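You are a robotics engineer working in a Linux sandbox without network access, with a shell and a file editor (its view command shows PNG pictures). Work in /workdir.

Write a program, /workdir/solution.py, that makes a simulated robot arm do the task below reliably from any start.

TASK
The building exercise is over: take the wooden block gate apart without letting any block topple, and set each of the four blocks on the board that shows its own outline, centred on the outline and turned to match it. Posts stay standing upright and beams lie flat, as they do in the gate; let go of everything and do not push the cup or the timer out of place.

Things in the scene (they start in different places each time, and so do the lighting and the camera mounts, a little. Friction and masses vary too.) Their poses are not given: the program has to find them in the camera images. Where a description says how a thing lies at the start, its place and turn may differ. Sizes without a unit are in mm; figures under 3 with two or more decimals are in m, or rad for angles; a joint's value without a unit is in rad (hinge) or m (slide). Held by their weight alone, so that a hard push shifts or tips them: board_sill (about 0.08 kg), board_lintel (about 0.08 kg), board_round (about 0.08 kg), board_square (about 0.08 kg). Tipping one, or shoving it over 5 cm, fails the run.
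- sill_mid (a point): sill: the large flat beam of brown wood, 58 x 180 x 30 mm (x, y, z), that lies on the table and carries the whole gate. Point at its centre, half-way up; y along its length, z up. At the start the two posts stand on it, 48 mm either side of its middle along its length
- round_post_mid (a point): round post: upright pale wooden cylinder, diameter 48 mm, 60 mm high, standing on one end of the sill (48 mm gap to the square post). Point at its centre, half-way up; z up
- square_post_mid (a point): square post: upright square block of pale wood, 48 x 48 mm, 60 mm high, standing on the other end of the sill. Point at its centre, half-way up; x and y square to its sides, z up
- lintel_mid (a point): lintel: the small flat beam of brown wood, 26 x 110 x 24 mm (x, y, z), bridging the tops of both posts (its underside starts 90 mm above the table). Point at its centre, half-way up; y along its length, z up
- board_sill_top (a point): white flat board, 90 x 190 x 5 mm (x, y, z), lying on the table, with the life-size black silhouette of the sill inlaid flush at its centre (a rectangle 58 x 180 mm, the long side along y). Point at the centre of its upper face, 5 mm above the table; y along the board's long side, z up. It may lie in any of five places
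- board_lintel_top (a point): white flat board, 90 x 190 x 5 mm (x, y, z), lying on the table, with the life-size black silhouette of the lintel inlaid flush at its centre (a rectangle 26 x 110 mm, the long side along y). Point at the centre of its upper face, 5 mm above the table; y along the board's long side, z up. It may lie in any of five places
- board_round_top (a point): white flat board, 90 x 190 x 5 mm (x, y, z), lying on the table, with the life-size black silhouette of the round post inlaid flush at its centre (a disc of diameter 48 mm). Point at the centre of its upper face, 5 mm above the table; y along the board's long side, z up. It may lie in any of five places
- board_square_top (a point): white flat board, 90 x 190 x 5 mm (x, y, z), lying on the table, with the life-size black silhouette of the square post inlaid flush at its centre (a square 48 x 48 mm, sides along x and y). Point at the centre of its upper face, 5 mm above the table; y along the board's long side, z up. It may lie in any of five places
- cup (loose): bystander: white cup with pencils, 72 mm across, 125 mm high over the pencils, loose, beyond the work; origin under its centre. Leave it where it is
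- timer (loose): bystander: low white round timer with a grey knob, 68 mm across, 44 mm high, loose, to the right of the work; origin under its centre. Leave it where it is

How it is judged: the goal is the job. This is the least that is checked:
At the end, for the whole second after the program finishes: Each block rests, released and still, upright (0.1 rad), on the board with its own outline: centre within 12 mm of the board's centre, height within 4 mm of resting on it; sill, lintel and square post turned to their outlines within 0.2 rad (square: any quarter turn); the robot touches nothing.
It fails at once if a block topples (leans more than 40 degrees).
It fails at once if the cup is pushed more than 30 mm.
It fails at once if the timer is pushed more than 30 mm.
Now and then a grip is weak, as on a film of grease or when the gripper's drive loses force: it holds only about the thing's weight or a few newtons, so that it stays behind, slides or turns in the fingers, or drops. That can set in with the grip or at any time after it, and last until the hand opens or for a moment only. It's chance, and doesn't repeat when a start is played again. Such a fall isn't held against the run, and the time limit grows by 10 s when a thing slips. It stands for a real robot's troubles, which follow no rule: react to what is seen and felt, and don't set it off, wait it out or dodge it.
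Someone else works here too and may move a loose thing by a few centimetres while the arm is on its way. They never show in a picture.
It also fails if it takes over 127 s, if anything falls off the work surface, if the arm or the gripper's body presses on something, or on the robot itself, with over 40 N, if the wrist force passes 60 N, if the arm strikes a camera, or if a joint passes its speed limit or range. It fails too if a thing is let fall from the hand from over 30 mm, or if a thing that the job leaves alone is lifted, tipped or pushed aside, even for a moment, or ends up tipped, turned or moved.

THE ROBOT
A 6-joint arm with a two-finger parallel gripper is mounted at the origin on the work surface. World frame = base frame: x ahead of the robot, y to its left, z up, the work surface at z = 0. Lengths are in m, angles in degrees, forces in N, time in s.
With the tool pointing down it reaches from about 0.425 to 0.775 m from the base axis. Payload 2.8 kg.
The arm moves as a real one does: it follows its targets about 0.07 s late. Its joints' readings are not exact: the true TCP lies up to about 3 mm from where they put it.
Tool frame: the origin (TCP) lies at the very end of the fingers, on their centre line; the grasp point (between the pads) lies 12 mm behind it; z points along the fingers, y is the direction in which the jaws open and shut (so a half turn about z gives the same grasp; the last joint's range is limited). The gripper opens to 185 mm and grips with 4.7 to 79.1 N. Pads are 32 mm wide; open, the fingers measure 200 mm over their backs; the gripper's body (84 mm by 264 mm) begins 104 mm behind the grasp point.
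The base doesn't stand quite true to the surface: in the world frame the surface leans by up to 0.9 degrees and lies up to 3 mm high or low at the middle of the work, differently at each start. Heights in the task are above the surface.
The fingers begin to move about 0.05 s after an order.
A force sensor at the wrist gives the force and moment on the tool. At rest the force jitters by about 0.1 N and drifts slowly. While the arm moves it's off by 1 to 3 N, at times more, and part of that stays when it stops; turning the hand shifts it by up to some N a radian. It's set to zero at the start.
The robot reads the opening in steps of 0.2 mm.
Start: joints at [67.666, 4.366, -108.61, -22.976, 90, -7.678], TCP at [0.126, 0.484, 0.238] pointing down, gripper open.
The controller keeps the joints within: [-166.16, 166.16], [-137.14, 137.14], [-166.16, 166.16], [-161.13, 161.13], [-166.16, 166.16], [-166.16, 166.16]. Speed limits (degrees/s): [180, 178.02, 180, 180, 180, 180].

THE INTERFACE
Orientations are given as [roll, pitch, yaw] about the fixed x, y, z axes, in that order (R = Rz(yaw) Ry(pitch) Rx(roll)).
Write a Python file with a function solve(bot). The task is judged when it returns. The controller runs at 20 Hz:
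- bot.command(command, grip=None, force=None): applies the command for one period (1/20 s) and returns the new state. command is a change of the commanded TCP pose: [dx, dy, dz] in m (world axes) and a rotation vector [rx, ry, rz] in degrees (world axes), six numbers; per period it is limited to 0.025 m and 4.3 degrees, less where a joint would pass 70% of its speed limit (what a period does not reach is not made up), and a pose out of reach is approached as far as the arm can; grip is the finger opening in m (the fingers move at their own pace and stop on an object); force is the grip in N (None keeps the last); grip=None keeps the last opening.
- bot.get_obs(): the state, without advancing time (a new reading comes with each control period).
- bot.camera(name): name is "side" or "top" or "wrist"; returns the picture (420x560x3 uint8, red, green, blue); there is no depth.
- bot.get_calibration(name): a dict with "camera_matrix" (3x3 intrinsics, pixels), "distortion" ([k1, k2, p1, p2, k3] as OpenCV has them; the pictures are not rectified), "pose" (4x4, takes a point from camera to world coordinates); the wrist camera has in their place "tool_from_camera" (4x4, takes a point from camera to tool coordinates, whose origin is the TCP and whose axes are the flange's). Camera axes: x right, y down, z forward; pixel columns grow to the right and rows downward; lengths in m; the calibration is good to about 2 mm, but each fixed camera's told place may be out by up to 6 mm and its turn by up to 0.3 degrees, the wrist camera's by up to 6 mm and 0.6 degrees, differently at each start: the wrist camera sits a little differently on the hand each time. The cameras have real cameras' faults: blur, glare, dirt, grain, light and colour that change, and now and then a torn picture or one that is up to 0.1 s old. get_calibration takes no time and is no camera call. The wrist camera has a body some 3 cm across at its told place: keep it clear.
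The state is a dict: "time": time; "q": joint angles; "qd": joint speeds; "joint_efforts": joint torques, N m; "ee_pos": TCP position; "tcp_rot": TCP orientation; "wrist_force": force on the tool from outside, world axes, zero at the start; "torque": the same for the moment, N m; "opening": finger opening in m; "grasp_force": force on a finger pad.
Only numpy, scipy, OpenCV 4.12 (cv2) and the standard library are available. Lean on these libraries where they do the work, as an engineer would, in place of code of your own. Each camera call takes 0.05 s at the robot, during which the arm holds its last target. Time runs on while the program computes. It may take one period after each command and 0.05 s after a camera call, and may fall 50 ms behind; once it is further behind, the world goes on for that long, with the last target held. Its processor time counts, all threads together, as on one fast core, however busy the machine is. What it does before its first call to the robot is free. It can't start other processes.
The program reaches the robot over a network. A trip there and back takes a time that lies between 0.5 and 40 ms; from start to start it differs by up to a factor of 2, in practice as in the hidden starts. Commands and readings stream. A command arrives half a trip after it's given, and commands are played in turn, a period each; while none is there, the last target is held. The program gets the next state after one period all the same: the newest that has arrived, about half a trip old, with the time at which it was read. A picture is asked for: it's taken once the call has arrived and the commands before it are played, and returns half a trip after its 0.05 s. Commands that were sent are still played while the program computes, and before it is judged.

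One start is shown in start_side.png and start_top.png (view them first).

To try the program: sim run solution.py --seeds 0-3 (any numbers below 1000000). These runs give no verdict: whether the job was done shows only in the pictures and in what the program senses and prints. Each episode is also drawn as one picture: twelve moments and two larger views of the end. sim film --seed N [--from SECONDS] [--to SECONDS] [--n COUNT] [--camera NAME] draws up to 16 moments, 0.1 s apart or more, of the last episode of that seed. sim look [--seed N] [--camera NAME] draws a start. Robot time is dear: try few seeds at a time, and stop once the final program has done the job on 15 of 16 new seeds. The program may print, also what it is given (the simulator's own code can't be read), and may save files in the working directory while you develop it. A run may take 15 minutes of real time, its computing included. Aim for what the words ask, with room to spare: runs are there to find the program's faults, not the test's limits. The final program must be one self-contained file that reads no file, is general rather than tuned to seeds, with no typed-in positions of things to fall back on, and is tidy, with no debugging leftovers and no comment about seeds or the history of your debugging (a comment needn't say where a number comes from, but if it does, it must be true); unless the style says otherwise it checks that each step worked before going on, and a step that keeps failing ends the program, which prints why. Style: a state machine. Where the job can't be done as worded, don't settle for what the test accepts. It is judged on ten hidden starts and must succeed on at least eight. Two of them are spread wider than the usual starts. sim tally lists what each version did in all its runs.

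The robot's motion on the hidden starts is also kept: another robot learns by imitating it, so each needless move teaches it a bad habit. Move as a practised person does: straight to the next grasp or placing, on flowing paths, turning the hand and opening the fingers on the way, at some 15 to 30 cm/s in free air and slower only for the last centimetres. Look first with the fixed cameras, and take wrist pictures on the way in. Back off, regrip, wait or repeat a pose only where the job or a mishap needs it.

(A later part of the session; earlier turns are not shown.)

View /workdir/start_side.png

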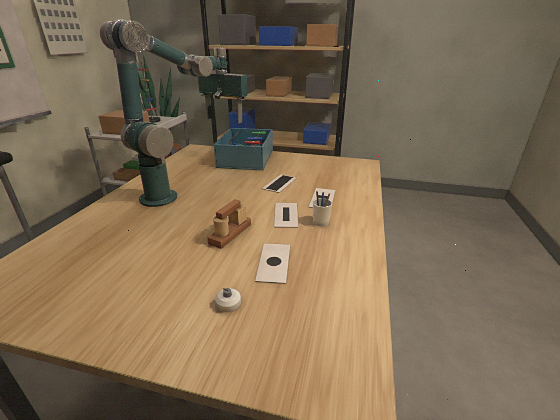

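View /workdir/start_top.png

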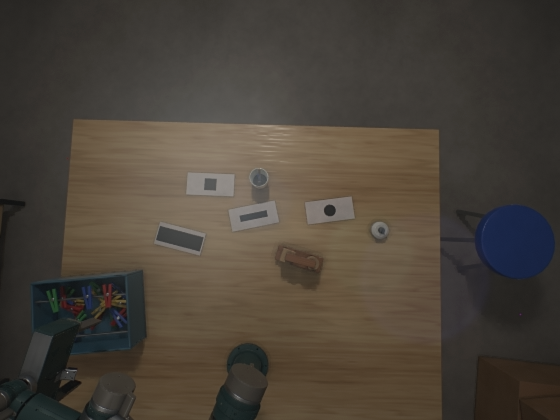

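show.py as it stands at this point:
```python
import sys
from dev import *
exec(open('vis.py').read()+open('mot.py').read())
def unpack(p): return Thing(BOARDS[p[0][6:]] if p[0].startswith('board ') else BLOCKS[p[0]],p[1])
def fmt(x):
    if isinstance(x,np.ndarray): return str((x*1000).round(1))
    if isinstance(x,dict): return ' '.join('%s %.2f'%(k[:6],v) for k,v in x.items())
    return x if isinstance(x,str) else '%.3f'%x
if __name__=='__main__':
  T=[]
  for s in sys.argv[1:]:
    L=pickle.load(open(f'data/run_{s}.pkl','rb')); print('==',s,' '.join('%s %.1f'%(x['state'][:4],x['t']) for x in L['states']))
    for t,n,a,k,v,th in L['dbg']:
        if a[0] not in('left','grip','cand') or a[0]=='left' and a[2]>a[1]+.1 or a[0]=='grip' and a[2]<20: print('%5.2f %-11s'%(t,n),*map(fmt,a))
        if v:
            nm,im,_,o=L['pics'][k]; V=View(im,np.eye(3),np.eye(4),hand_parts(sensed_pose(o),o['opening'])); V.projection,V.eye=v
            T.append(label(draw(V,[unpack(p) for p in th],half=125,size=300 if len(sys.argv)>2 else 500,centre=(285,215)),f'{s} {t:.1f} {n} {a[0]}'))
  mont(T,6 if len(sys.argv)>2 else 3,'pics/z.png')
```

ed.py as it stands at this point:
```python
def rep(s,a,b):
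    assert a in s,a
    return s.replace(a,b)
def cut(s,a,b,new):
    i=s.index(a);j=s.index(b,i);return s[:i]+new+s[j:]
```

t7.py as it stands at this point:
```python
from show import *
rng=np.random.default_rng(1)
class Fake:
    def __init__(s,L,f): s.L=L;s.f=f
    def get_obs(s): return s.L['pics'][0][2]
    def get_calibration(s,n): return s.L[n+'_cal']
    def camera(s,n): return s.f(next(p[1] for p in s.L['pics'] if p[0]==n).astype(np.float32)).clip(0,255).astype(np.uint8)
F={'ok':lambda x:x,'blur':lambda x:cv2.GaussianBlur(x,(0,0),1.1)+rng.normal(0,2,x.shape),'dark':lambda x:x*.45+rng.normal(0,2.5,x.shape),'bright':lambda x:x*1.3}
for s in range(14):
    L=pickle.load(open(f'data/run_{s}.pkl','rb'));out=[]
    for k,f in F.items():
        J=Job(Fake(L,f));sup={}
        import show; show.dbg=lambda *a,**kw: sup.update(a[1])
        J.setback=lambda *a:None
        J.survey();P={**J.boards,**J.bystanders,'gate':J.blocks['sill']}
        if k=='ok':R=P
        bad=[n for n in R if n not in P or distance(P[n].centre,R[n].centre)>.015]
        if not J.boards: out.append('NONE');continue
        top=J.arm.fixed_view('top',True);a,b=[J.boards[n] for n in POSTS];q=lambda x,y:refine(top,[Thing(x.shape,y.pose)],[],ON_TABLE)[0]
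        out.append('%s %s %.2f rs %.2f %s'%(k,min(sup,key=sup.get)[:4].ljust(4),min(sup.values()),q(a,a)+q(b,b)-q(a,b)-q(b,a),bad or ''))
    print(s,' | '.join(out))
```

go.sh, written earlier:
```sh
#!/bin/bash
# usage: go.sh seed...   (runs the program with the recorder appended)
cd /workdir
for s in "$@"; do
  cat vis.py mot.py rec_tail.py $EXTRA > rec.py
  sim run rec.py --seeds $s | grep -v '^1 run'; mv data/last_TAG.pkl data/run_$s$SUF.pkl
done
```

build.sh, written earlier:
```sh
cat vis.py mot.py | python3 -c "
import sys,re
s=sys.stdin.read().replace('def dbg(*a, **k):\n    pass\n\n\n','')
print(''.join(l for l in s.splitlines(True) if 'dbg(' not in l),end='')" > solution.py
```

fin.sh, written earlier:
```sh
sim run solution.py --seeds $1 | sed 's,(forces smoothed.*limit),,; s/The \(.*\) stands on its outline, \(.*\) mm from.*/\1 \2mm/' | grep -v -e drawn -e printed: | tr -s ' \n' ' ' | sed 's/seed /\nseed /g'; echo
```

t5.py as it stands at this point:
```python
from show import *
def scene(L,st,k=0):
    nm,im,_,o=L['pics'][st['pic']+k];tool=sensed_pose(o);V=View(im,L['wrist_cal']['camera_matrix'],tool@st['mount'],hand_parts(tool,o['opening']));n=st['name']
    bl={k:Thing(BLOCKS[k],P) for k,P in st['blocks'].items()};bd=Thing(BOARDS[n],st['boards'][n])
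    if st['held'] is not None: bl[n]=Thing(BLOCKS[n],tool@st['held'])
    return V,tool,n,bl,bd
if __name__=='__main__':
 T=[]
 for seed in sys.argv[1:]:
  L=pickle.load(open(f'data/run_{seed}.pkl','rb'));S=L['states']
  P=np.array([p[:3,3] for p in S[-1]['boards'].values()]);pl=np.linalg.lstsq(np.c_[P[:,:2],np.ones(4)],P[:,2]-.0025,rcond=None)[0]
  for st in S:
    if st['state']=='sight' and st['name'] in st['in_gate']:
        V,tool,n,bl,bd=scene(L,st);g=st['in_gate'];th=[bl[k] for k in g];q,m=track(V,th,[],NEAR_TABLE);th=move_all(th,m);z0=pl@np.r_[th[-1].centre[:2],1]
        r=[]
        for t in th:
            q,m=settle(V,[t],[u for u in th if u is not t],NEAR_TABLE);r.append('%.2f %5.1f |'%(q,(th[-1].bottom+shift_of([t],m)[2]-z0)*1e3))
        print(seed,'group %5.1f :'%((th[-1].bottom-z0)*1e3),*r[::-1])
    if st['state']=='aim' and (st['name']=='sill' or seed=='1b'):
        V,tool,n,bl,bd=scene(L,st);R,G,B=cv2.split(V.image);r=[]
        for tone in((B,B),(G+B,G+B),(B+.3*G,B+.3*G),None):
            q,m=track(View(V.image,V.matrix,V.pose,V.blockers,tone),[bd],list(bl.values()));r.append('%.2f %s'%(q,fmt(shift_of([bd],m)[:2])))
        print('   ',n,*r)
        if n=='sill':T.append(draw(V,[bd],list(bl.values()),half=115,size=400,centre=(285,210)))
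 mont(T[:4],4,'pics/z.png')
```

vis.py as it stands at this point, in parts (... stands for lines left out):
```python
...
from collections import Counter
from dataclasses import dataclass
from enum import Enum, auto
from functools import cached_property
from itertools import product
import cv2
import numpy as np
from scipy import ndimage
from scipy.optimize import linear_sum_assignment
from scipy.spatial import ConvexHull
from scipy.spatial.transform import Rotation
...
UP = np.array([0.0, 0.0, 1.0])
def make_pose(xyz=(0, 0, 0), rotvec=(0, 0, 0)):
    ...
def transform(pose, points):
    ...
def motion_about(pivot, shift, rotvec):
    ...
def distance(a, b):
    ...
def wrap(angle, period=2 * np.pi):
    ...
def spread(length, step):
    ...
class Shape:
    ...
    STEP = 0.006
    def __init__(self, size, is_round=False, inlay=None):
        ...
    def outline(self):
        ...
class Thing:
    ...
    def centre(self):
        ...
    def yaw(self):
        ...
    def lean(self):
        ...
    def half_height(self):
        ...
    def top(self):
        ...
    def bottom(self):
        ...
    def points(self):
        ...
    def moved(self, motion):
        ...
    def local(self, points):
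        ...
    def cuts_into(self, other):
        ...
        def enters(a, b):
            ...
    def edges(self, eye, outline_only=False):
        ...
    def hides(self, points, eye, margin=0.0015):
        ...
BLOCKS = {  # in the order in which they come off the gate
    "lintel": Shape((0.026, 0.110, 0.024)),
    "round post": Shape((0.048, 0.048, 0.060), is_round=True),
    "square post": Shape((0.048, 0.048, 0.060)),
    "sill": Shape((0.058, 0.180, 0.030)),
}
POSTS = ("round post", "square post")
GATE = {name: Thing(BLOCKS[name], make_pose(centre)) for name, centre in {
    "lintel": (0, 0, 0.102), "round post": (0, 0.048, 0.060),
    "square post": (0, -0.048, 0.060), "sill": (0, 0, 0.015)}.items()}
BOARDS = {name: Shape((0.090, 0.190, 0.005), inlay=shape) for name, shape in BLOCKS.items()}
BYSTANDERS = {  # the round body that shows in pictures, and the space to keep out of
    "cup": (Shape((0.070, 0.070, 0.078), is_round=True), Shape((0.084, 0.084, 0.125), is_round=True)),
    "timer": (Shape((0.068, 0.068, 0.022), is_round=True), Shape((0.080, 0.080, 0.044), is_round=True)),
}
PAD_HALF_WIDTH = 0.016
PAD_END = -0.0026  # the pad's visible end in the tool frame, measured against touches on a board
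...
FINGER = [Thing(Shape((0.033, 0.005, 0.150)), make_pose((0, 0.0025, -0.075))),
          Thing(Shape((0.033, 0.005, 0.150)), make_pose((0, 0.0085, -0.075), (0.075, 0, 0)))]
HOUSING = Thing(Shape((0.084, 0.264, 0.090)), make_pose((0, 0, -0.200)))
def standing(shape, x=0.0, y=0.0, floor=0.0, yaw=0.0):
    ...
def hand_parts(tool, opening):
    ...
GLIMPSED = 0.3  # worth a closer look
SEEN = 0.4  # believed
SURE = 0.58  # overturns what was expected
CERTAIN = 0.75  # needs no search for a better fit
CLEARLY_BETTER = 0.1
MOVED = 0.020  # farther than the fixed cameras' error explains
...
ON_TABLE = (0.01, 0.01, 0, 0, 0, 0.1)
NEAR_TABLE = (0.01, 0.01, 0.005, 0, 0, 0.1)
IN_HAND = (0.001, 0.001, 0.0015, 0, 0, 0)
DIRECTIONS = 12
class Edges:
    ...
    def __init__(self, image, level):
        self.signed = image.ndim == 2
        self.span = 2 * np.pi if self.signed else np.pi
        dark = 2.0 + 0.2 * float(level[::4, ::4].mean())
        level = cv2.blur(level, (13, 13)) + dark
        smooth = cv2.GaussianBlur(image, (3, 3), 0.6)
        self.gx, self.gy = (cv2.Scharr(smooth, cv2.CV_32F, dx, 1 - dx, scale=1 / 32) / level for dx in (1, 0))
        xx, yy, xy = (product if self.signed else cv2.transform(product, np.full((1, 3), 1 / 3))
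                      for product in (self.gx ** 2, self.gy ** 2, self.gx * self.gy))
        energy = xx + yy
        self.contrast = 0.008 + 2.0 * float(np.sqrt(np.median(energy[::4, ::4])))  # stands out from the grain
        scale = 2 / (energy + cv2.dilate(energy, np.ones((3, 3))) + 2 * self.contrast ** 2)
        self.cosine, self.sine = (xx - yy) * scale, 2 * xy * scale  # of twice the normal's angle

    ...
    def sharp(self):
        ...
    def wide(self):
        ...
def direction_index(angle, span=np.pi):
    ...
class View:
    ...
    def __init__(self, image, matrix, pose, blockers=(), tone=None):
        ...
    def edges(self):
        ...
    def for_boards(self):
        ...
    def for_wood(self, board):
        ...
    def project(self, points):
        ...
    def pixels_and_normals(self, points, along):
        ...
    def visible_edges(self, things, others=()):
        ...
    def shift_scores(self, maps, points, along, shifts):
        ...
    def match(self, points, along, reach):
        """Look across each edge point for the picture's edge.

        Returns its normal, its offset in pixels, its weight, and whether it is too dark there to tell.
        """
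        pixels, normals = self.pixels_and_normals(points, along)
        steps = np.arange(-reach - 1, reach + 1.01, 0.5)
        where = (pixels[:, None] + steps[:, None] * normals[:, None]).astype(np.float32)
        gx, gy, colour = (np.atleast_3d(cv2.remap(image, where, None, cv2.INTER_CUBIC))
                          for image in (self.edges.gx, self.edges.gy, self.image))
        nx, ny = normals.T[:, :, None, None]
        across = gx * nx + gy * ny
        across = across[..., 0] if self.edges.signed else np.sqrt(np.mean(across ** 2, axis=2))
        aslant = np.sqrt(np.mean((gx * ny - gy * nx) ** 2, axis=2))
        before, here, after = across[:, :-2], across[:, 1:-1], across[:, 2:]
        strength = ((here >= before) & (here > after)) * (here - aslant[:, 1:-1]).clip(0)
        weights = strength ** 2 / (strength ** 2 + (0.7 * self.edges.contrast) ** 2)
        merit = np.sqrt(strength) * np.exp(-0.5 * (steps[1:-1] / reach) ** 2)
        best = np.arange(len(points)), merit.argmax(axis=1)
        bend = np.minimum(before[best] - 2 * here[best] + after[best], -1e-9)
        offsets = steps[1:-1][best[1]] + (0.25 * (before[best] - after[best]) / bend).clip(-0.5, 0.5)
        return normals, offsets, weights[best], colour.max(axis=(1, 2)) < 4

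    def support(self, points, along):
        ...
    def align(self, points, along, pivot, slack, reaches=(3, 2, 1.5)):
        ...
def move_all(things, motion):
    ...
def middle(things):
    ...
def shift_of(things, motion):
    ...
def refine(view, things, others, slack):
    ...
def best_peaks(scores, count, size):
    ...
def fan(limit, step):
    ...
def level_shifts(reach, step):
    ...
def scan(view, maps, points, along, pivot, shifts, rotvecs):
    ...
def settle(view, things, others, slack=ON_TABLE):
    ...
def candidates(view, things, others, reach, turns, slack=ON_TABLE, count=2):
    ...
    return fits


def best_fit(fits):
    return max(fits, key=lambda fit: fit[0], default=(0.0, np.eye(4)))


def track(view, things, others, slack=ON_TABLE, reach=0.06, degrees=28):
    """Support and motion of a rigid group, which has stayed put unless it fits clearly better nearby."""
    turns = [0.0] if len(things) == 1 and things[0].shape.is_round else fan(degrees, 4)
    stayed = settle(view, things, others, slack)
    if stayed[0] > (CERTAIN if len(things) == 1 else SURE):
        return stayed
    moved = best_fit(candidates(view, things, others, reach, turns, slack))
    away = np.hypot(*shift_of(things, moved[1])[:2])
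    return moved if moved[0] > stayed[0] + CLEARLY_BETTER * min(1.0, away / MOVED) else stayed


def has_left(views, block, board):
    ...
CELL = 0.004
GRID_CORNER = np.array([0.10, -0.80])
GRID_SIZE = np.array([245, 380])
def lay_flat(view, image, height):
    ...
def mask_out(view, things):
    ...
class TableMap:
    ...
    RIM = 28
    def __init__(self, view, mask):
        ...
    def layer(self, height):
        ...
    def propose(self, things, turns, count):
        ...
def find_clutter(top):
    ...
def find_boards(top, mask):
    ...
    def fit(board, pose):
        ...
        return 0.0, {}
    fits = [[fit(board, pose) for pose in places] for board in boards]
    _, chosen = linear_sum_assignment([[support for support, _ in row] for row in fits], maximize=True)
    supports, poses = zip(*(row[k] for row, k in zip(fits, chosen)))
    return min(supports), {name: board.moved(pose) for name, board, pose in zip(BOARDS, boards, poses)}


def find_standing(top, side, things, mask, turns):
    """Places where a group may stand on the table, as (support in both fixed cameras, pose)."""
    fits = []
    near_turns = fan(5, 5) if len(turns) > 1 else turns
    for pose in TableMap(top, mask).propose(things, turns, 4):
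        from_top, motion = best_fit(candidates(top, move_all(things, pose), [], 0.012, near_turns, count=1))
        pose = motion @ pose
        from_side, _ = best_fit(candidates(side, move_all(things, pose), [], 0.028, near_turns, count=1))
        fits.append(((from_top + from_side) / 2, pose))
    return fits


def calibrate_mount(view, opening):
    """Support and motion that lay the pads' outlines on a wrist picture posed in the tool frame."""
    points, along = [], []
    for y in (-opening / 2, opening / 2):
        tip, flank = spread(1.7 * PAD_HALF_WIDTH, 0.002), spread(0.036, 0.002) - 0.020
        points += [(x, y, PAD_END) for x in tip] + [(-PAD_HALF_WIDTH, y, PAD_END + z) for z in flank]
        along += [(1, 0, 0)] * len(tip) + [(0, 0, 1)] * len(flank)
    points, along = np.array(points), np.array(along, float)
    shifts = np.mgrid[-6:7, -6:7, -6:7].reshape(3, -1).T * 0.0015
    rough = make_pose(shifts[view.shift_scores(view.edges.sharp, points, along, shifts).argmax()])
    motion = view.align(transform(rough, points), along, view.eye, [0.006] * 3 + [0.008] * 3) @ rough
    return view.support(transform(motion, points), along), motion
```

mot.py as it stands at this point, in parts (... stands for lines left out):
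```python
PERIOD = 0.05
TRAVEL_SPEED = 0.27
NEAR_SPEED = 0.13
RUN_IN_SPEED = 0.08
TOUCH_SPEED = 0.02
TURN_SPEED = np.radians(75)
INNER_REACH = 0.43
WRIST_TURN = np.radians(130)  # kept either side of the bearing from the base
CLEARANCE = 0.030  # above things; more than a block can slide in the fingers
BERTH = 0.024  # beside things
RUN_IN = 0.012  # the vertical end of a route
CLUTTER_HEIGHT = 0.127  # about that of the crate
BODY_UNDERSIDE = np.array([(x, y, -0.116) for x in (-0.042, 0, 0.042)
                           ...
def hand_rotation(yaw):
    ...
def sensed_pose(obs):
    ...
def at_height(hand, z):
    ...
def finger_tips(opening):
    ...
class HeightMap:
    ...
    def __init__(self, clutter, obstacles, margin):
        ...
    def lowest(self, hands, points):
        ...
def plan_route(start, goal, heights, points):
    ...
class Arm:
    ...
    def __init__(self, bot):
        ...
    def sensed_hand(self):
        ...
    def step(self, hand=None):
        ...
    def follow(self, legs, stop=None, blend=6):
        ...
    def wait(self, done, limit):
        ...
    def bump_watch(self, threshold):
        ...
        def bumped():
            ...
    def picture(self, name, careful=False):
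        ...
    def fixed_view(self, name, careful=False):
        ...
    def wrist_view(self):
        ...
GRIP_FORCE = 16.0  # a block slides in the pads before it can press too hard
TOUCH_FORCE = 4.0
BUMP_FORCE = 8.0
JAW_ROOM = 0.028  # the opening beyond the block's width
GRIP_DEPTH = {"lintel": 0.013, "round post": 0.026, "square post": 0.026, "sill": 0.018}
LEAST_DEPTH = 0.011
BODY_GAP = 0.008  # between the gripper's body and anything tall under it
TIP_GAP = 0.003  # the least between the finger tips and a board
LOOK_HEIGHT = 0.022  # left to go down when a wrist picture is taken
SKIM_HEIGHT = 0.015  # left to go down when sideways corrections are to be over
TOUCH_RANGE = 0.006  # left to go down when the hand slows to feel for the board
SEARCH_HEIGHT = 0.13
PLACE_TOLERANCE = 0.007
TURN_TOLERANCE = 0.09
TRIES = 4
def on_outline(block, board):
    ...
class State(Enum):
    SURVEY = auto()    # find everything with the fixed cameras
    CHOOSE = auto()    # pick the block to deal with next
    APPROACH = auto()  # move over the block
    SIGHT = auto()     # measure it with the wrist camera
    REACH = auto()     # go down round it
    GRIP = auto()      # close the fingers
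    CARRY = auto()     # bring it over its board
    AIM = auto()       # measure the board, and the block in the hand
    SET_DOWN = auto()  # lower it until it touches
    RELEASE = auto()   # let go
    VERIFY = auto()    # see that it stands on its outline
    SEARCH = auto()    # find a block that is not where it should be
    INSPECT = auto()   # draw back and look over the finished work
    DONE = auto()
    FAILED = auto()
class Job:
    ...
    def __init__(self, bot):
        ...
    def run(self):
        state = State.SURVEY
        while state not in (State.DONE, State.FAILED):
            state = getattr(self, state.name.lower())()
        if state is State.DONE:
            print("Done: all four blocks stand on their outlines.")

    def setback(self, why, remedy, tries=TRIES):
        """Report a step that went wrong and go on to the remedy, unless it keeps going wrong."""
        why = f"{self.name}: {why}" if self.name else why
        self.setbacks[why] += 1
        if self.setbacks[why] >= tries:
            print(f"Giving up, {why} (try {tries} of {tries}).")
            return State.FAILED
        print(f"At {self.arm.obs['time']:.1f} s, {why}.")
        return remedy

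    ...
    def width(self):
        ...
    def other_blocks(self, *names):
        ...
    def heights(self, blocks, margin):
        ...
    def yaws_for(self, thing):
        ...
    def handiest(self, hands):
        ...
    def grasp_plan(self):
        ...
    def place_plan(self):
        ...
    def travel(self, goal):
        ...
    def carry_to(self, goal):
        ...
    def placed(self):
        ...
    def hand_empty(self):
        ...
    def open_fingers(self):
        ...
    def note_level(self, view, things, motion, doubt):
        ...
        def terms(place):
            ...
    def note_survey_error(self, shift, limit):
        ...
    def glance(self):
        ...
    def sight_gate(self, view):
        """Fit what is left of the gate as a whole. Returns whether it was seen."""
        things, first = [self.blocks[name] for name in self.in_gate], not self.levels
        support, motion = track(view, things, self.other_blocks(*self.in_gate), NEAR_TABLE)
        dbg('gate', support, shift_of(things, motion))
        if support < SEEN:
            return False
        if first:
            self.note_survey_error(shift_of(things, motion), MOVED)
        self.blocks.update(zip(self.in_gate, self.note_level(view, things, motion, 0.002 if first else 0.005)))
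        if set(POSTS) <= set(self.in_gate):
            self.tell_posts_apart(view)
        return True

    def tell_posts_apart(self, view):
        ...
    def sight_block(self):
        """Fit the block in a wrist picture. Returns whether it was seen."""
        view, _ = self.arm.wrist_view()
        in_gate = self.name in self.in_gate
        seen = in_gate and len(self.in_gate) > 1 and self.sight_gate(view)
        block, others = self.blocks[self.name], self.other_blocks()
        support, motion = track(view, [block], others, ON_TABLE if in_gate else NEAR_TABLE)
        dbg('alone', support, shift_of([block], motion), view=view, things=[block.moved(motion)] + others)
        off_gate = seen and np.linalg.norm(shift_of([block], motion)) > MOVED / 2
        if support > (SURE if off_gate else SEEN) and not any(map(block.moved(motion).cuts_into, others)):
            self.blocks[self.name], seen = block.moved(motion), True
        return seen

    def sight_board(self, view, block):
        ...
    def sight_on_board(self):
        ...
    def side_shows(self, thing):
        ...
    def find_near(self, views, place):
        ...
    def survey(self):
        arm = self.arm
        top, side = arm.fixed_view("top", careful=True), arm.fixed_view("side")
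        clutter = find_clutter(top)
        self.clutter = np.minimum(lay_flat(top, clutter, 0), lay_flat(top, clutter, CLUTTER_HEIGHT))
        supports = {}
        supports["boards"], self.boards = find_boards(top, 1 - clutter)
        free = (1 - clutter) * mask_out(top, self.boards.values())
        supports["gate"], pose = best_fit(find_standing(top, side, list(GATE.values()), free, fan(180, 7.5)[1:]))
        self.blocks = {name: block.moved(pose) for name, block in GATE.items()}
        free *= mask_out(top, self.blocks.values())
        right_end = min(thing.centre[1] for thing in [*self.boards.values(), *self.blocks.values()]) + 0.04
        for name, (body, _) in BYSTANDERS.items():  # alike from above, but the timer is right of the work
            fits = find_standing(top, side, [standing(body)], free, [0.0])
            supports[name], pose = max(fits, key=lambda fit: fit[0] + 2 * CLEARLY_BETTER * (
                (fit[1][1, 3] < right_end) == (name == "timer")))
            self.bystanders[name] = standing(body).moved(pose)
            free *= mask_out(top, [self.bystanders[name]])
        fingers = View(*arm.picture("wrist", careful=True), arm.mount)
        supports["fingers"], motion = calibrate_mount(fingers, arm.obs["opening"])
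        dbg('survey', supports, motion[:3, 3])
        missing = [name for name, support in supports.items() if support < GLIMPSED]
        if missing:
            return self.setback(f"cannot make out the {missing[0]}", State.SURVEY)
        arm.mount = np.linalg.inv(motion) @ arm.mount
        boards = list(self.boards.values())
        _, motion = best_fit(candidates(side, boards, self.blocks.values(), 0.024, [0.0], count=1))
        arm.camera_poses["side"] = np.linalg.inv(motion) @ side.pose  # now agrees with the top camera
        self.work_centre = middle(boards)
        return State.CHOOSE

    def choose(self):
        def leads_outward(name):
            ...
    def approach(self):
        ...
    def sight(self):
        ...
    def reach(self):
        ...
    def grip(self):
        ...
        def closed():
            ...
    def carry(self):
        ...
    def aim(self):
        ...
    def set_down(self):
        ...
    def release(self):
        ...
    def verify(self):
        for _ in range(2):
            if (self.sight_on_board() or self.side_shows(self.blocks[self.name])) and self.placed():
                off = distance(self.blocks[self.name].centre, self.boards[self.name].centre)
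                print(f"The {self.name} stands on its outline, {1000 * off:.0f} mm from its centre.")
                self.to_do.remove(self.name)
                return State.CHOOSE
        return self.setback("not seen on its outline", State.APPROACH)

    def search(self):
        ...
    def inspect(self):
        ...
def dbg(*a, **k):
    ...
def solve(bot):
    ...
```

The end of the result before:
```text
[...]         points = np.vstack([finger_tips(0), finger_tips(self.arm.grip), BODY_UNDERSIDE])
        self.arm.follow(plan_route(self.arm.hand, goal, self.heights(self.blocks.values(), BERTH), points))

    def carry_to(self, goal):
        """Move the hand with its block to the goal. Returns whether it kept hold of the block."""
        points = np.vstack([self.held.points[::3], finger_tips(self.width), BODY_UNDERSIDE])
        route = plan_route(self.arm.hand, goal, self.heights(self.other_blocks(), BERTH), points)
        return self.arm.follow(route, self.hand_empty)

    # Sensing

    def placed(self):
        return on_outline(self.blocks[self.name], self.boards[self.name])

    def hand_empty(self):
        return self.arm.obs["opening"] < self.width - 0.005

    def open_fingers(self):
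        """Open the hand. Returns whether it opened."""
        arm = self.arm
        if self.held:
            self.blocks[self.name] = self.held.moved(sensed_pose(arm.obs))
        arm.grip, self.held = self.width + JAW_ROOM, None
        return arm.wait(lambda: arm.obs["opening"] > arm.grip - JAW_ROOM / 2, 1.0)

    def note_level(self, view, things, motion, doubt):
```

```bash
cd /workdir; sim film --seed 109 --from 19.6 --to 21.6 --n 6 --camera wrist; SUF=b ./go.sh 109 | grep -v stands; python3 show.py 109b | grep -E "==|gate|alone"; OPENBLAS_NUM_THREADS=1 python3 - <<'E'
import sys;sys.argv=['x']
from t5 import *
rng=np.random.default_rng(0)
for s in '109 109b 108 12 3 5 1c 9 8 7'.split():
    L=pickle.load(open(f'data/run_{s}.pkl','rb'))
    for st in L['states']:
        if st['state']!='sight' or st['name'] not in st['in_gate']: continue
        V,tool,n,bl,bd=scene(L,st);g=st['in_gate'];th=[bl[k] for k in g];q,m=track(V,th,[],NEAR_TABLE);th=move_all(th,m)
        alt=max([(0,0)]+[(a,np.linalg.norm(shift_of(th,b))) for a,b in candidates(V,th,[],.06,fan(28,4),NEAR_TABLE,6) if np.linalg.norm(shift_of(th,b)[:2])>.008])
        b=th[g.index(n)];ot=[t for t in th if t is not b];q2,m2=settle(V,[b],ot)
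        alt2=max([(0,0)]+[(a,np.linalg.norm(shift_of([b],c))) for a,c in candidates(V,[b],ot,.06,[0.] if b.shape.is_round else fan(28,4),count=6) if np.linalg.norm(shift_of([b],c))>.008])
        print(s,'%-11s group %.2f alt %.2f %.3f | alone %.2f alt %.2f %.3f'%(n,q,*alt,q2,*alt2))
E
```

```text
picture: /workdir/pics/part_3_109.png
seed 109: ran (33.77 s, 1.36 s of it while the program computed)
  peaks : {'wrist_N': 15.2, 'joint_speed': 0.44}
    Done: all four blocks stand on their outlines.
== 109b surv 0.0 choo 0.0 appr 0.0 sigh 4.9 reac 5.0 grip 5.8 carr 6.1 aim 9.1 set_ 9.2 rele 10.3 veri 10.5 choo 10.6 appr 10.6 sigh 13.4 reac 13.5 grip 14.2 carr 14.5 aim 16.0 set_ 16.1 rele 16.7 veri 16.9 choo 17.0 appr 17.0 sigh 19.0 reac 19.1 grip 19.9 carr 20.2 aim 23.1 set_ 23.2 rele 24.1 veri 24.3 choo 24.4 appr 24.4 sigh 27.2 reac 27.3 grip 28.1 carr 28.4 aim 30.1 set_ 30.2 rele 31.2 veri 31.4 choo 31.5 insp 31.5
 0.00 None        survey boards 0.76 gate 0.54 cup 0.62 timer 0.67 finger 0.95 [2.  5.9 0.9]
 4.98 lintel      gate 0.507 [-24.3 -16.4   9.2]
 4.98 lintel      alone 0.515 [-0.1  0.4  0. ]
13.48 square post gate 0.636 [ 0.4 -0.6 -4.1]
13.48 square post alone 0.472 [-0.3 -1.2  0. ]
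19.11 round post  gate 0.575 [-2.  -2.5 -8.3]
19.11 round post  alone 0.440 [ 0.  -0.1  0. ]
27.32 sill        alone 0.561 [-0.1  1.   0. ]
109 lintel      group 0.51 alt 0.40 0.022 | alone 0.56 alt 0.55 0.017
109 square post group 0.64 alt 0.52 0.069 | alone 0.59 alt 0.57 0.027
109 round post  group 0.57 alt 0.37 0.012 | alone 0.61 alt 0.46 0.033
109 sill        group 0.66 alt 0.44 0.017 | alone 0.66 alt 0.36 0.022
109b lintel      group 0.51 alt 0.39 0.022 | alone 0.50 alt 0.53 0.041
109b square post group 0.64 alt 0.50 0.039 | alone 0.55 alt 0.60 0.015
109b round post  group 0.58 alt 0.37 0.039 | alone 0.60 alt 0.45 0.034
109b sill        group 0.66 alt 0.43 0.017 | alone 0.66 alt 0.32 0.015
108 lintel      group 0.47 alt 0.51 0.018 | alone 0.41 alt 0.45 0.020
108 round post  group 0.53 alt 0.37 0.026 | alone 0.50 alt 0.37 0.018
108 square post group 0.65 alt 0.48 0.044 | alone 0.64 alt 0.46 0.048
108 sill        group 0.73 alt 0.38 0.016 | alone 0.74 alt 0.50 0.015
12 lintel      group 0.50 alt 0.40 0.019 | alone 0.57 alt 0.54 0.031
12 square post group 0.60 alt 0.39 0.017 | alone 0.78 alt 0.41 0.014
12 round post  group 0.52 alt 0.39 0.065 | alone 0.73 alt 0.30 0.053
12 sill        group 0.67 alt 0.49 0.019 | alone 0.67 alt 0.49 0.019
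3 lintel      group 0.52 alt 0.42 0.022 | alone 0.61 alt 0.49 0.017
3 round post  group 0.53 alt 0.36 0.044 | alone 0.48 alt 0.37 0.063
3 square post group 0.70 alt 0.48 0.044 | alone 0.66 alt 0.54 0.022
3 sill        group 0.73 alt 0.49 0.015 | alone 0.73 alt 0.44 0.062
5 lintel      group 0.62 alt 0.46 0.021 | alone 0.61 alt 0.54 0.020
5 square post group 0.59 alt 0.51 0.041 | alone 0.61 alt 0.59 0.025
5 round post  group 0.60 alt 0.39 0.021 | alone 0.74 alt 0.50 0.011
5 sill        group 0.62 alt 0.65 0.012 | alone 0.62 alt 0.65 0.012
1c lintel      group 0.54 alt 0.40 0.022 | alone 0.56 alt 0.54 0.015
1c round post  group 0.60 alt 0.37 0.016 | alone 0.70 alt 0.37 0.031
1c square post group 0.49 alt 0.40 0.031 | alone 0.71 alt 0.35 0.080
1c sill        group 0.47 alt 0.46 0.027 | alone 0.48 alt 0.41 0.014
9 lintel      group 0.60 alt 0.42 0.019 | alone 0.64 alt 0.50 0.034
9 round post  group 0.53 alt 0.37 0.048 | alone 0.62 alt 0.38 0.058
9 square post group 0.63 alt 0.43 0.019 | alone 0.59 alt 0.35 0.016
9 sill        group 0.73 alt 0.64 0.013 | alone 0.73 alt 0.65 0.013
8 lintel      group 0.58 alt 0.46 0.018 | alone 0.56 alt 0.53 0.018
8 round post  group 0.64 alt 0.31 0.030 | alone 0.52 alt 0.38 0.046
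8 square post group 0.70 alt 0.47 0.015 | alone 0.65 alt 0.43 0.029
8 sill        group 0.72 alt 0.42 0.015 | alone 0.72 alt 0.55 0.011
7 lintel      group 0.55 alt 0.32 0.020 | alone 0.53 alt 0.47 0.016
7 square post group 0.62 alt 0.42 0.015 | alone 0.72 alt 0.46 0.059
7 round post  group 0.66 alt 0.42 0.013 | alone 0.85 alt 0.33 0.058
7 sill        group 0.74 alt 0.37 0.061 | alone 0.74 alt 0.36 0.061
```

View /workdir/pics/part_3_109.png

```bash
cd /workdir; cat > t10.py <<'E'
import sys,pickle,numpy as np
from multiprocessing import Pool
src=open('vis.py').read()+open('mot.py').read()
sc=open('t5.py').read().split("if __name__")[0].replace('from show import *','')
V={'base':[],
'dark4':[("dark = 2.0 + 0.2","dark = 4.0 + 0.2")],
'dark.05':[("dark = 2.0 + 0.2","dark = 3.0 + 0.05")],
'c1.1':[("(0.7 * self.edges.contrast)","(1.1 * self.edges.contrast)")],
'c.45':[("(0.7 * self.edges.contrast)","(0.45 * self.edges.contrast)")],
'asl2':[("(here - aslant[:, 1:-1])","(here - 2 * aslant[:, 1:-1])")],
'asl3':[("(here - aslant[:, 1:-1])","(here - 3 * aslant[:, 1:-1])"),("(0.7 * self.edges.contrast)","(0.45 * self.edges.contrast)")],
'asl2d':[("(here - aslant[:, 1:-1])","(here - 2.2 * aslant[:, 1:-1])"),("(0.7 * self.edges.contrast)","(0.5 * self.edges.contrast)"),("dark = 2.0 + 0.2","dark = 2.0 + 0.1")],
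}
def load(r):
    s=src
    for a,b in r: assert a in s; s=s.replace(a,b)
    import types;m=types.ModuleType('m');sys.modules['m']=m;exec(s+sc,m.__dict__);return m
def run(k):
    m=load(V[k]);R=[]
    for s in '109 109b 108 12 3 5 1c 9 8 7 0a 11'.split():
        L=pickle.load(open(f'data/run_{s}.pkl','rb'));S=L['states']
        for st,nx in zip(S,S[1:]):
            if st['state']!='sight' or st['name'] not in st['in_gate']: continue
            W,tool,n,bl,bd=m.scene(L,st);g=st['in_gate'];th=[m.Thing(m.BLOCKS[k],nx['blocks'][k]) for k in g];q,M=m.settle(W,th,[],m.NEAR_TABLE);th=m.move_all(th,M)
            alt=max([0]+[a for a,b in m.candidates(W,th,[],.06,m.fan(28,4),m.NEAR_TABLE,5) if np.linalg.norm(m.shift_of(th,b)[:2])>.01]);R.append((q,q-alt))
    R=np.array(R);return '%-8s q mean %.2f min %.2f margin mean %.3f worst %s'%(k,R[:,0].mean(),R[:,0].min(),R[:,1].mean(),np.sort(R[:,1])[:9].round(2))
print('\n'.join(Pool(4).map(run,V)))
E
export OPENBLAS_NUM_THREADS=1; python3 t10.py; python3 - <<'E'
import sys;sys.argv=['x']
from t5 import *
for s in '0a 1c 2 3 4 5 6 7 8 9 10 11 12 13a 108 109'.split():
    L=pickle.load(open(f'data/run_{s}.pkl','rb'));S=L['states'];st=next(x for x in S if x['state']=='sight');V,tool,n,bl,bd=scene(L,st);V=V.for_boards();r=[]
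    for n,P in st['boards'].items():
        b=Thing(BOARDS[n],P);k=len(V.visible_edges([b],bl.values())[0])
        if k>25: q,m=track(V,[b],bl.values(),reach=.02,degrees=0);r.append('%d %.2f %s'%(k,q,fmt(shift_of([b],m)[:2])))
    print(s,'true',fmt(np.median([S[-1]['boards'][n][:2,3]-P[:2,3] for n,P in st['boards'].items()],0)),'gate',fmt(next(x for x in S if x['state']=='reach' and x['name']=='sill')['blocks']['sill'][:2,3]-st['blocks']['sill'][:2,3]),*r,sep=' | ')
E
```

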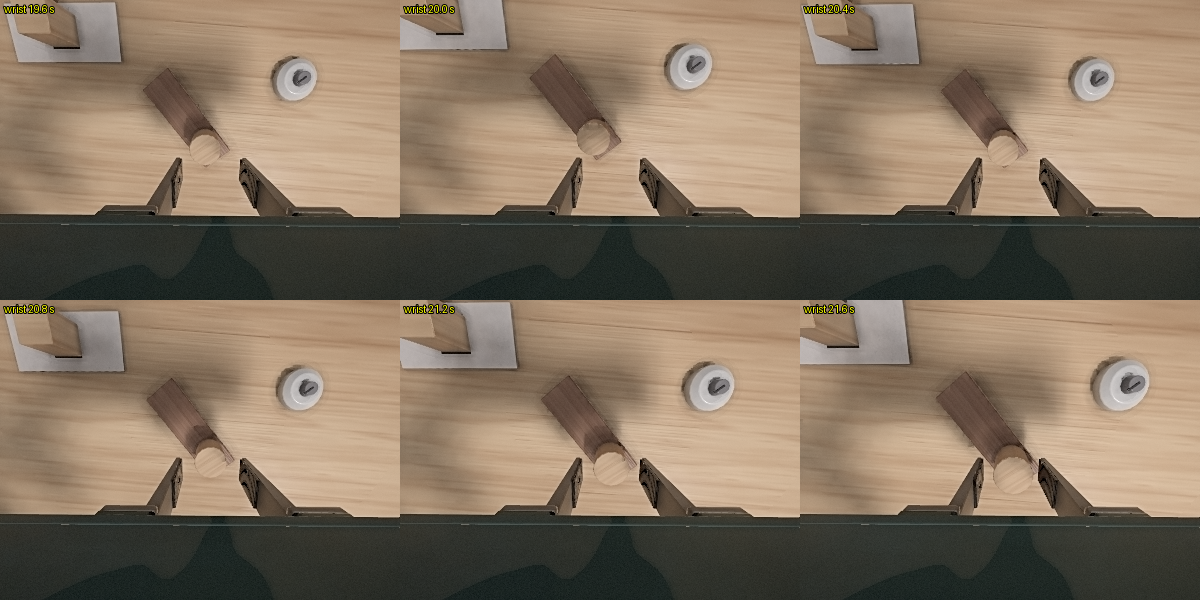

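```text
base     q mean 0.64 min 0.48 margin mean 0.220 worst [0.02 0.05 0.07 0.08 0.08 0.11 0.12 0.13 0.13]
dark4    q mean 0.63 min 0.47 margin mean 0.217 worst [0.01 0.06 0.06 0.07 0.09 0.11 0.11 0.12 0.13]
dark.05  q mean 0.64 min 0.49 margin mean 0.213 worst [0.03 0.05 0.06 0.07 0.08 0.09 0.1  0.12 0.13]
c1.1     q mean 0.58 min 0.45 margin mean 0.215 worst [0.02 0.04 0.08 0.09 0.1  0.1  0.12 0.12 0.14]
c.45     q mean 0.67 min 0.51 margin mean 0.209 worst [0.03 0.04 0.06 0.08 0.08 0.09 0.1  0.11 0.14]
asl2     q mean 0.57 min 0.43 margin mean 0.225 worst [0.04 0.05 0.06 0.08 0.08 0.09 0.1  0.12 0.12]
asl3     q mean 0.54 min 0.38 margin mean 0.215 worst [0.01 0.05 0.06 0.06 0.07 0.08 0.1  0.11 0.11]
asl2d    q mean 0.59 min 0.42 margin mean 0.225 worst [0.02 0.03 0.04 0.07 0.08 0.11 0.11 0.13 0.14]
0a | true | [-4.3 -4. ] | gate | [-7.4 -5.4] | 129 0.66 [-9.6 -8.8] | 97 0.79 [-8.3 -0.4] | 31 0.90 [ -8.4 -10.8]
1c | true | [  5.1 -12.1] | gate | [  2.4 -11. ] | 42 0.65 [ -1.2 -16.1] | 51 0.74 [ 5.9 -6.9] | 123 0.74 [  6.8 -12.9]
2 | true | [-7.  -3.9] | gate | [-5.4 -3.8] | 174 0.95 [-6.4 -9.1]
3 | true | [0.5 3.5] | gate | [-0.6  0.7] | 110 0.80 [0.7 3.2]
4 | true | [ 4.6 -3.8] | gate | [ 2.9 -1.7] | 74 0.82 [ 3.6 -6.6] | 174 0.90 [ 3.1 -2.5]
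5 | true | [ 0.8 -3.7] | gate | [ 3.7 -3.9] | 72 0.85 [ 2.3 -1.6] | 62 0.75 [ 5.1 -0.9] | 71 0.78 [ 1.1 -6.7]
6 | true | [ 4.1 -0.5] | gate | [ 1.7 -2.1] | 61 0.78 [-3.5 -2.4] | 126 0.82 [0.9 1.2]
7 | true | [ 0.8 -0.8] | gate | [-1.1 -2.9] | 34 0.78 [3.7 4.4] | 115 0.81 [-1.6 -4.5] | 56 0.76 [1.3 4.3]
8 | true | [ 0.1 -0.9] | gate | [-2.7 -0.7] | 106 0.83 [2.2 1.5] | 99 0.71 [1.6 1.2] | 69 0.71 [ 7.4 13.6]
9 | true | [-6.6 -4.2] | gate | [-7.5 -7.1] | 67 0.84 [ -9.9 -10.9] | 119 0.78 [-5.5 -5.8] | 97 0.88 [-7.1 -8.9] | 167 0.49 [-4.8 -2.9]
10 | true | [ 0.6 -3.9] | gate | [-1.7 -3.6] | 110 0.93 [ 1.6 -3. ] | 119 0.91 [-0.5 -5.7] | 113 0.91 [-0.3  1. ]
11 | true | [ 7.2 -2.7] | gate | [7.9 0.2] | 97 0.73 [ 9.  -1.3] | 86 0.83 [ 7.4 -4. ]
12 | true | [-0.5 -5.5] | gate | [-0.4 -7. ] | 37 0.91 [ -5.8 -14.2] | 119 0.52 [ 0.2 -4. ] | 102 0.76 [ -2.3 -11.9] | 174 0.82 [ 0.8 -6.2]
13a | true | [-4.  -6.5] | gate | [-3.7 -7. ] | 119 0.90 [-4.5 -4.4] | 59 0.89 [-2.5 -4.5]
108 | true | [-0.1  0.1] | gate | [-0.9  3.5] | 154 0.85 [ -9.8 -22.9]
109 | true | [2.4 6.9] | gate | [-20.5 -14.9] | 99 0.86 [4.7 7.9] | 174 0.62 [6.6 0.2]
```

```bash
cd /workdir; python3 - <<'E'
from ed import *
s=open('vis.py').read()
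s=cut(s,"def find_standing(","def calibrate_mount(",'''def joint_fit(top, side, things, pose):
    """Mean support in both fixed cameras, and pose, of a group that stands at about that pose."""
    from_top, motion = settle(top, move_all(things, pose), [])
    from_side, _ = settle(side, move_all(things, motion @ pose), [])
    return (from_top + from_side) / 2, motion @ pose


def find_gate(top, side, mask):
    """Support and pose of the whole gate."""
    gate = list(GATE.values())
    proposed = TableMap(top, mask).propose(gate, fan(180, 7.5)[1:], 4)
    support, pose = best_fit(joint_fit(top, side, gate, pose) for pose in proposed)
    # Its many parallel edges also match when it is shifted or turned end for end, so try those too.
    rivals = [motion @ start for start in (pose, pose @ make_pose(rotvec=np.pi * UP)) for view in (top, side)
              for _, motion in candidates(view, move_all(gate, start), [], 0.044, fan(8, 4), count=1)]
    return best_fit([(support, pose)] + [joint_fit(top, side, gate, rival) for rival in rivals])


def find_bystanders(top, side, mask, right_end):
    """The lesser support of cup and timer, and both by name. right_end is the work's least y."""
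    supports, found = [], {}
    for name, (shape, _) in BYSTANDERS.items():
        body = standing(shape)
        proposed = TableMap(top, mask * mask_out(top, found.values())).propose([body], [0.0], 4)
        fits = [joint_fit(top, side, [body], pose) for pose in proposed]
        # They look alike from above, but the timer is the one to the right of the work.
        merits = [support + 2 * CLEARLY_BETTER * ((pose[1, 3] < right_end) == (name == "timer"))
                  for support, pose in fits]
        support, pose = fits[np.argmax(merits)]
        supports.append(support)
        found[name] = body.moved(pose)
    return min(supports), found


''')
s=rep(s,'''degrees=28):
    """Support and motion of a rigid group, which has stayed put unless it fits clearly better nearby."""''','''degrees=28, lead=CLEARLY_BETTER):
    """Support and motion of a rigid group, which has stayed put unless a fit nearby has that lead."""''')
s=rep(s,"stayed[0] + CLEARLY_BETTER * min","stayed[0] + lead * min")
open('vis.py','w').write(s)
s=open('mot.py').read()
s=cut(s,"        supports = {}\n","        return State.CHOOSE\n\n    def choose",'''        support, self.boards = find_boards(top, 1 - clutter)
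        if support < GLIMPSED:
            return self.setback("cannot make out the boards", State.SURVEY)
        boards = list(self.boards.values())
        self.work_centre = middle(boards)
        _, motion = best_fit(candidates(side, boards, [], 0.024, [0.0], count=1))
        arm.camera_poses["side"] = np.linalg.inv(motion) @ side.pose  # now agrees with the top camera
        side = View(side.image, side.matrix, arm.camera_poses["side"])

        supports, free = {}, (1 - clutter) * mask_out(top, boards)
        supports["gate"], pose = find_gate(top, side, free)
        self.blocks = {name: block.moved(pose) for name, block in GATE.items()}
        free *= mask_out(top, self.blocks.values())
        right_end = min(thing.centre[1] for thing in [*boards, self.blocks["sill"]])
        supports["cup and the timer"], self.bystanders = find_bystanders(top, side, free, right_end)
        fingers = View(*arm.picture("wrist", careful=True), arm.mount)
        supports["fingers"], motion = calibrate_mount(fingers, arm.obs["opening"])
        dbg('survey', supports, motion[:3, 3])
        for name, support in supports.items():
            if support < GLIMPSED:
                return self.setback(f"cannot make out the {name}", State.SURVEY)
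        arm.mount = np.linalg.inv(motion) @ arm.mount
''')
s=rep(s,"self.other_blocks(*self.in_gate), NEAR_TABLE)","self.other_blocks(*self.in_gate), NEAR_TABLE,\n                                lead=CLEARLY_BETTER / 2)")
s=cut(s,"        off_gate = seen and","        return seen\n",'''        found = block.moved(motion)
        if support < SEEN or any(map(found.cuts_into, others)):
            return seen
        if seen and distance(found.centre, block.centre) > MOVED / 2 and not self.side_shows(found):
            return True  # the gate as a whole is the better witness of where it stands
        self.blocks[self.name] = found
''').replace("        self.blocks[self.name] = found\n        return seen\n","        self.blocks[self.name] = found\n        return True\n")
s=rep(s,"remedy, tries=TRIES)","remedy)").replace(">= tries:",">= TRIES:").replace("Giving up, {why} (try {tries} of {tries}).","Giving up after {TRIES} tries, {why}.")
open('mot.py','w').write(s)
E
cat > t7.py <<'E'
from show import *
import show
from multiprocessing import Pool
class Fake:
    def __init__(s,L,f): s.L=L;s.f=f
    def get_obs(s): return s.L['pics'][0][2]
    def get_calibration(s,n): return s.L[n+'_cal']
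    def camera(s,n): return s.f(next(p[1] for p in s.L['pics'] if p[0]==n).astype(np.float32)).clip(0,255).astype(np.uint8)
rng=np.random.default_rng(1)
F={'ok':lambda x:x,'blur':lambda x:cv2.GaussianBlur(x,(0,0),1.1)+rng.normal(0,2,x.shape),'dark':lambda x:x*.45+rng.normal(0,2.5,x.shape),'bright':lambda x:x*1.3}
def one(s):
    L=pickle.load(open(f'data/run_{s}.pkl','rb'));out=[];S=L['states'];true=next(x for x in S if x['state']=='reach' and x['name']=='sill')['blocks']['sill'][:3,3]
    for k,f in F.items():
        J=Job(Fake(L,f));sup={};show.dbg=lambda *a,**kw: sup.update(a[1]);J.setback=lambda *a:None
        t=time.process_time();J.survey();t=time.process_time()-t;P={**J.boards,**J.bystanders}
        if k=='ok':R=P;out.append('%.1fs'%t+fmt(P['cup'].centre[:2])+fmt(P['timer'].centre[1:2]))
        bad=[n for n in R if n not in P or distance(P[n].centre,R[n].centre)>.015]
        out.append('%s %.2f gate %2.0fmm %s'%(k,min(sup.values()),distance(J.blocks['sill'].centre,true)*1e3,bad or ''))
    return s+' '+' | '.join(out)
print('\n'.join(Pool(4).map(one,'0a 1c 2 3 4 5 6 7 8 9 10 11 12 13a 108 109 109b'.split())))
E
OPENBLAS_NUM_THREADS=1 python3 t7.py
```

```text
0a 1.6s[747.1  39. ][-516.6] | ok 0.60 gate  9mm  | blur 0.45 gate  9mm  | dark 0.53 gate  9mm  | bright 0.59 gate  9mm 
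1c 1.1s[781.7 -44.6][-460.1] | ok 0.58 gate 11mm  | blur 0.47 gate 10mm  | dark 0.53 gate 11mm  | bright 0.53 gate 11mm 
2 1.6s[737.6 -13.2][-451.6] | ok 0.58 gate  7mm  | blur 0.47 gate  6mm  | dark 0.53 gate  7mm  | bright 0.58 gate  7mm 
3 1.4s[769.  -46.6][-458.4] | ok 0.50 gate  1mm  | blur 0.37 gate  1mm  | dark 0.50 gate  1mm  | bright 0.50 gate  1mm 
4 1.2s[769.   28.9][-458.2] | ok 0.57 gate  3mm  | blur 0.46 gate  3mm  | dark 0.50 gate  3mm  | bright 0.57 gate  3mm 
5 1.3s[685.3  -7.9][-509.] | ok 0.47 gate  6mm  | blur 0.41 gate  6mm  | dark 0.44 gate  5mm  | bright 0.38 gate  6mm 
6 1.3s[791.1  95.2][-507.1] | ok 0.66 gate  3mm  | blur 0.51 gate  3mm  | dark 0.58 gate  3mm  | bright 0.66 gate  3mm 
7 1.5s[770.3  13.2][-491.2] | ok 0.57 gate  3mm  | blur 0.38 gate  4mm  | dark 0.51 gate  3mm  | bright 0.56 gate  3mm 
8 1.2s[779.9 -19. ][-498.5] | ok 0.61 gate  3mm  | blur 0.45 gate  3mm  | dark 0.53 gate  3mm  | bright 0.58 gate  3mm 
9 1.3s[732.6 -35.4][-488.5] | ok 0.55 gate 11mm  | blur 0.37 gate 12mm  | dark 0.47 gate 11mm  | bright 0.55 gate 11mm 
10 1.5s[752.4 -69.8][-481.7] | ok 0.58 gate  4mm  | blur 0.42 gate  4mm  | dark 0.54 gate  4mm  | bright 0.58 gate  4mm 
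11 1.3s[741.8  -1.1][-483.8] | ok 0.53 gate  8mm  | blur 0.37 gate 10mm  | dark 0.45 gate  9mm  | bright 0.40 gate  8mm 
12 1.5s[796.4  20.6][-520.2] | ok 0.63 gate  7mm  | blur 0.49 gate  6mm  | dark 0.57 gate  7mm  | bright 0.63 gate  7mm 
13a 1.6s[733.4  57.7][-453.7] | ok 0.62 gate  8mm  | blur 0.52 gate  9mm  | dark 0.58 gate  8mm  | bright 0.62 gate  8mm 
108 1.4s[744.6  28.3][-532.5] | ok 0.56 gate  2mm  | blur 0.39 gate  1mm  | dark 0.44 gate  2mm  | bright 0.56 gate  2mm 
109 1.2s[754.8 -73.6][-448.1] | ok 0.62 gate 11mm  | blur 0.51 gate 10mm  | dark 0.59 gate 11mm  | bright 0.62 gate 11mm 
109b 1.6s[754.8 -73.6][-448.1] | ok 0.62 gate  8mm  | blur 0.50 gate  7mm  | dark 0.58 gate  8mm  | bright 0.62 gate  8mm
```

```bash
cd /workdir; sh build.sh; python3 - <<'E'
import re,solution
s=open('solution.py').read()
print([n for n in set(re.findall(r'^\s*(?:def|class) (\w+)',s,re.M)+re.findall(r'^([A-Z_]+) =',s,re.M)) if len(re.findall(r'\b'+n+r'\b',s,re.I))<2])
E
awk 'length>120{print "LONG",NR}' solution.py; grep -n "dbg\|seed\|open(" solution.py; sed -n '/def sight_block/,/def sight_board/p' solution.py; md5sum solution.py; sh fin.sh 200-203;  sh fin.sh 204-207
```

```text
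['lean', 'solve']
    def sight_block(self):
        """Fit the block in a wrist picture. Returns whether it was seen."""
        view, _ = self.arm.wrist_view()
        in_gate = self.name in self.in_gate
        seen = in_gate and len(self.in_gate) > 1 and self.sight_gate(view)
        block, others = self.blocks[self.name], self.other_blocks()
        support, motion = track(view, [block], others, ON_TABLE if in_gate else NEAR_TABLE)
        found = block.moved(motion)
        if support < SEEN or any(map(found.cuts_into, others)):
            return seen
        if seen and distance(found.centre, block.centre) > MOVED / 2 and not self.side_shows(found):
            return True  # the gate as a whole is the better witness of where it stands
        self.blocks[self.name] = found
        return True

    def sight_board(self, view, block):
00d6da8c7b4dc4ef4faf7f03f4cf7661  solution.py

seed 200: ran (30.86 s, 1.23 s of it while the program computed) peaks : {'wrist_N': 23.56, 'joint_speed': 0.45} lintel 2mm round post 3mm square post 2mm sill 1mm Done: all four blocks stand on their outlines. 
seed 201: ran (39.33 s, 2.42 s of it while the program computed) peaks : {'wrist_N': 17.98, 'joint_speed': 0.46} At 4.1 s, lintel: it slipped out of the fingers. lintel 2mm square post 2mm round post 2mm At 29.2 s, sill: it slipped out of the fingers. sill 3mm Done: all four blocks stand on their outlines. 
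seed 202: ran (28.45 s, 1.27 s of it while the program computed) peaks : {'wrist_N': 20.11, 'joint_speed': 0.54} lintel 2mm square post 2mm round post 3mm sill 2mm Done: all four blocks stand on their outlines. 
seed 203: ran (30.51 s, 1.18 s of it while the program computed) peaks : {'wrist_N': 20.75, 'joint_speed': 0.4}; upsets: ['board_sill was moved 23 mm at 12.7 s'] lintel 0mm square post 2mm round post 2mm sill 1mm Done: all four blocks stand on their outlines. 4 run 

seed 204: ran (32.28 s, 1.75 s of it while the program computed) peaks : {'wrist_N': 20.31, 'joint_speed': 0.41} lintel 2mm square post 3mm round post 3mm sill 4mm Done: all four blocks stand on their outlines. 
seed 205: ran (30.94 s, 0.81 s of it while the program computed) peaks : {'wrist_N': 20.16, 'joint_speed': 0.39}; upsets: ['board_sill was moved 21 mm at 2.7 s'] lintel 4mm square post 3mm round post 3mm sill 4mm Done: all four blocks stand on their outlines. 
seed 206: ran (32.24 s, 1.76 s of it while the program computed) peaks : {'wrist_N': 28.38, 'joint_speed': 0.41}; upsets: ['board_sill was moved 22 mm at 26.8 s'] lintel 6mm round post 6mm square post 1mm At 27.7 s, sill: its board has been moved. sill 1mm Done: all four blocks stand on their outlines. 
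seed 207: ran (33.57 s, 0.98 s of it while the program computed) peaks : {'wrist_N': 16.96, 'joint_speed': 0.27}; upsets: ['board_sill was moved 16 mm at 3.2 s'] lintel 3mm square post 2mm round post 2mm sill 2mm Done: all four blocks stand on their outlines. 4 run
```

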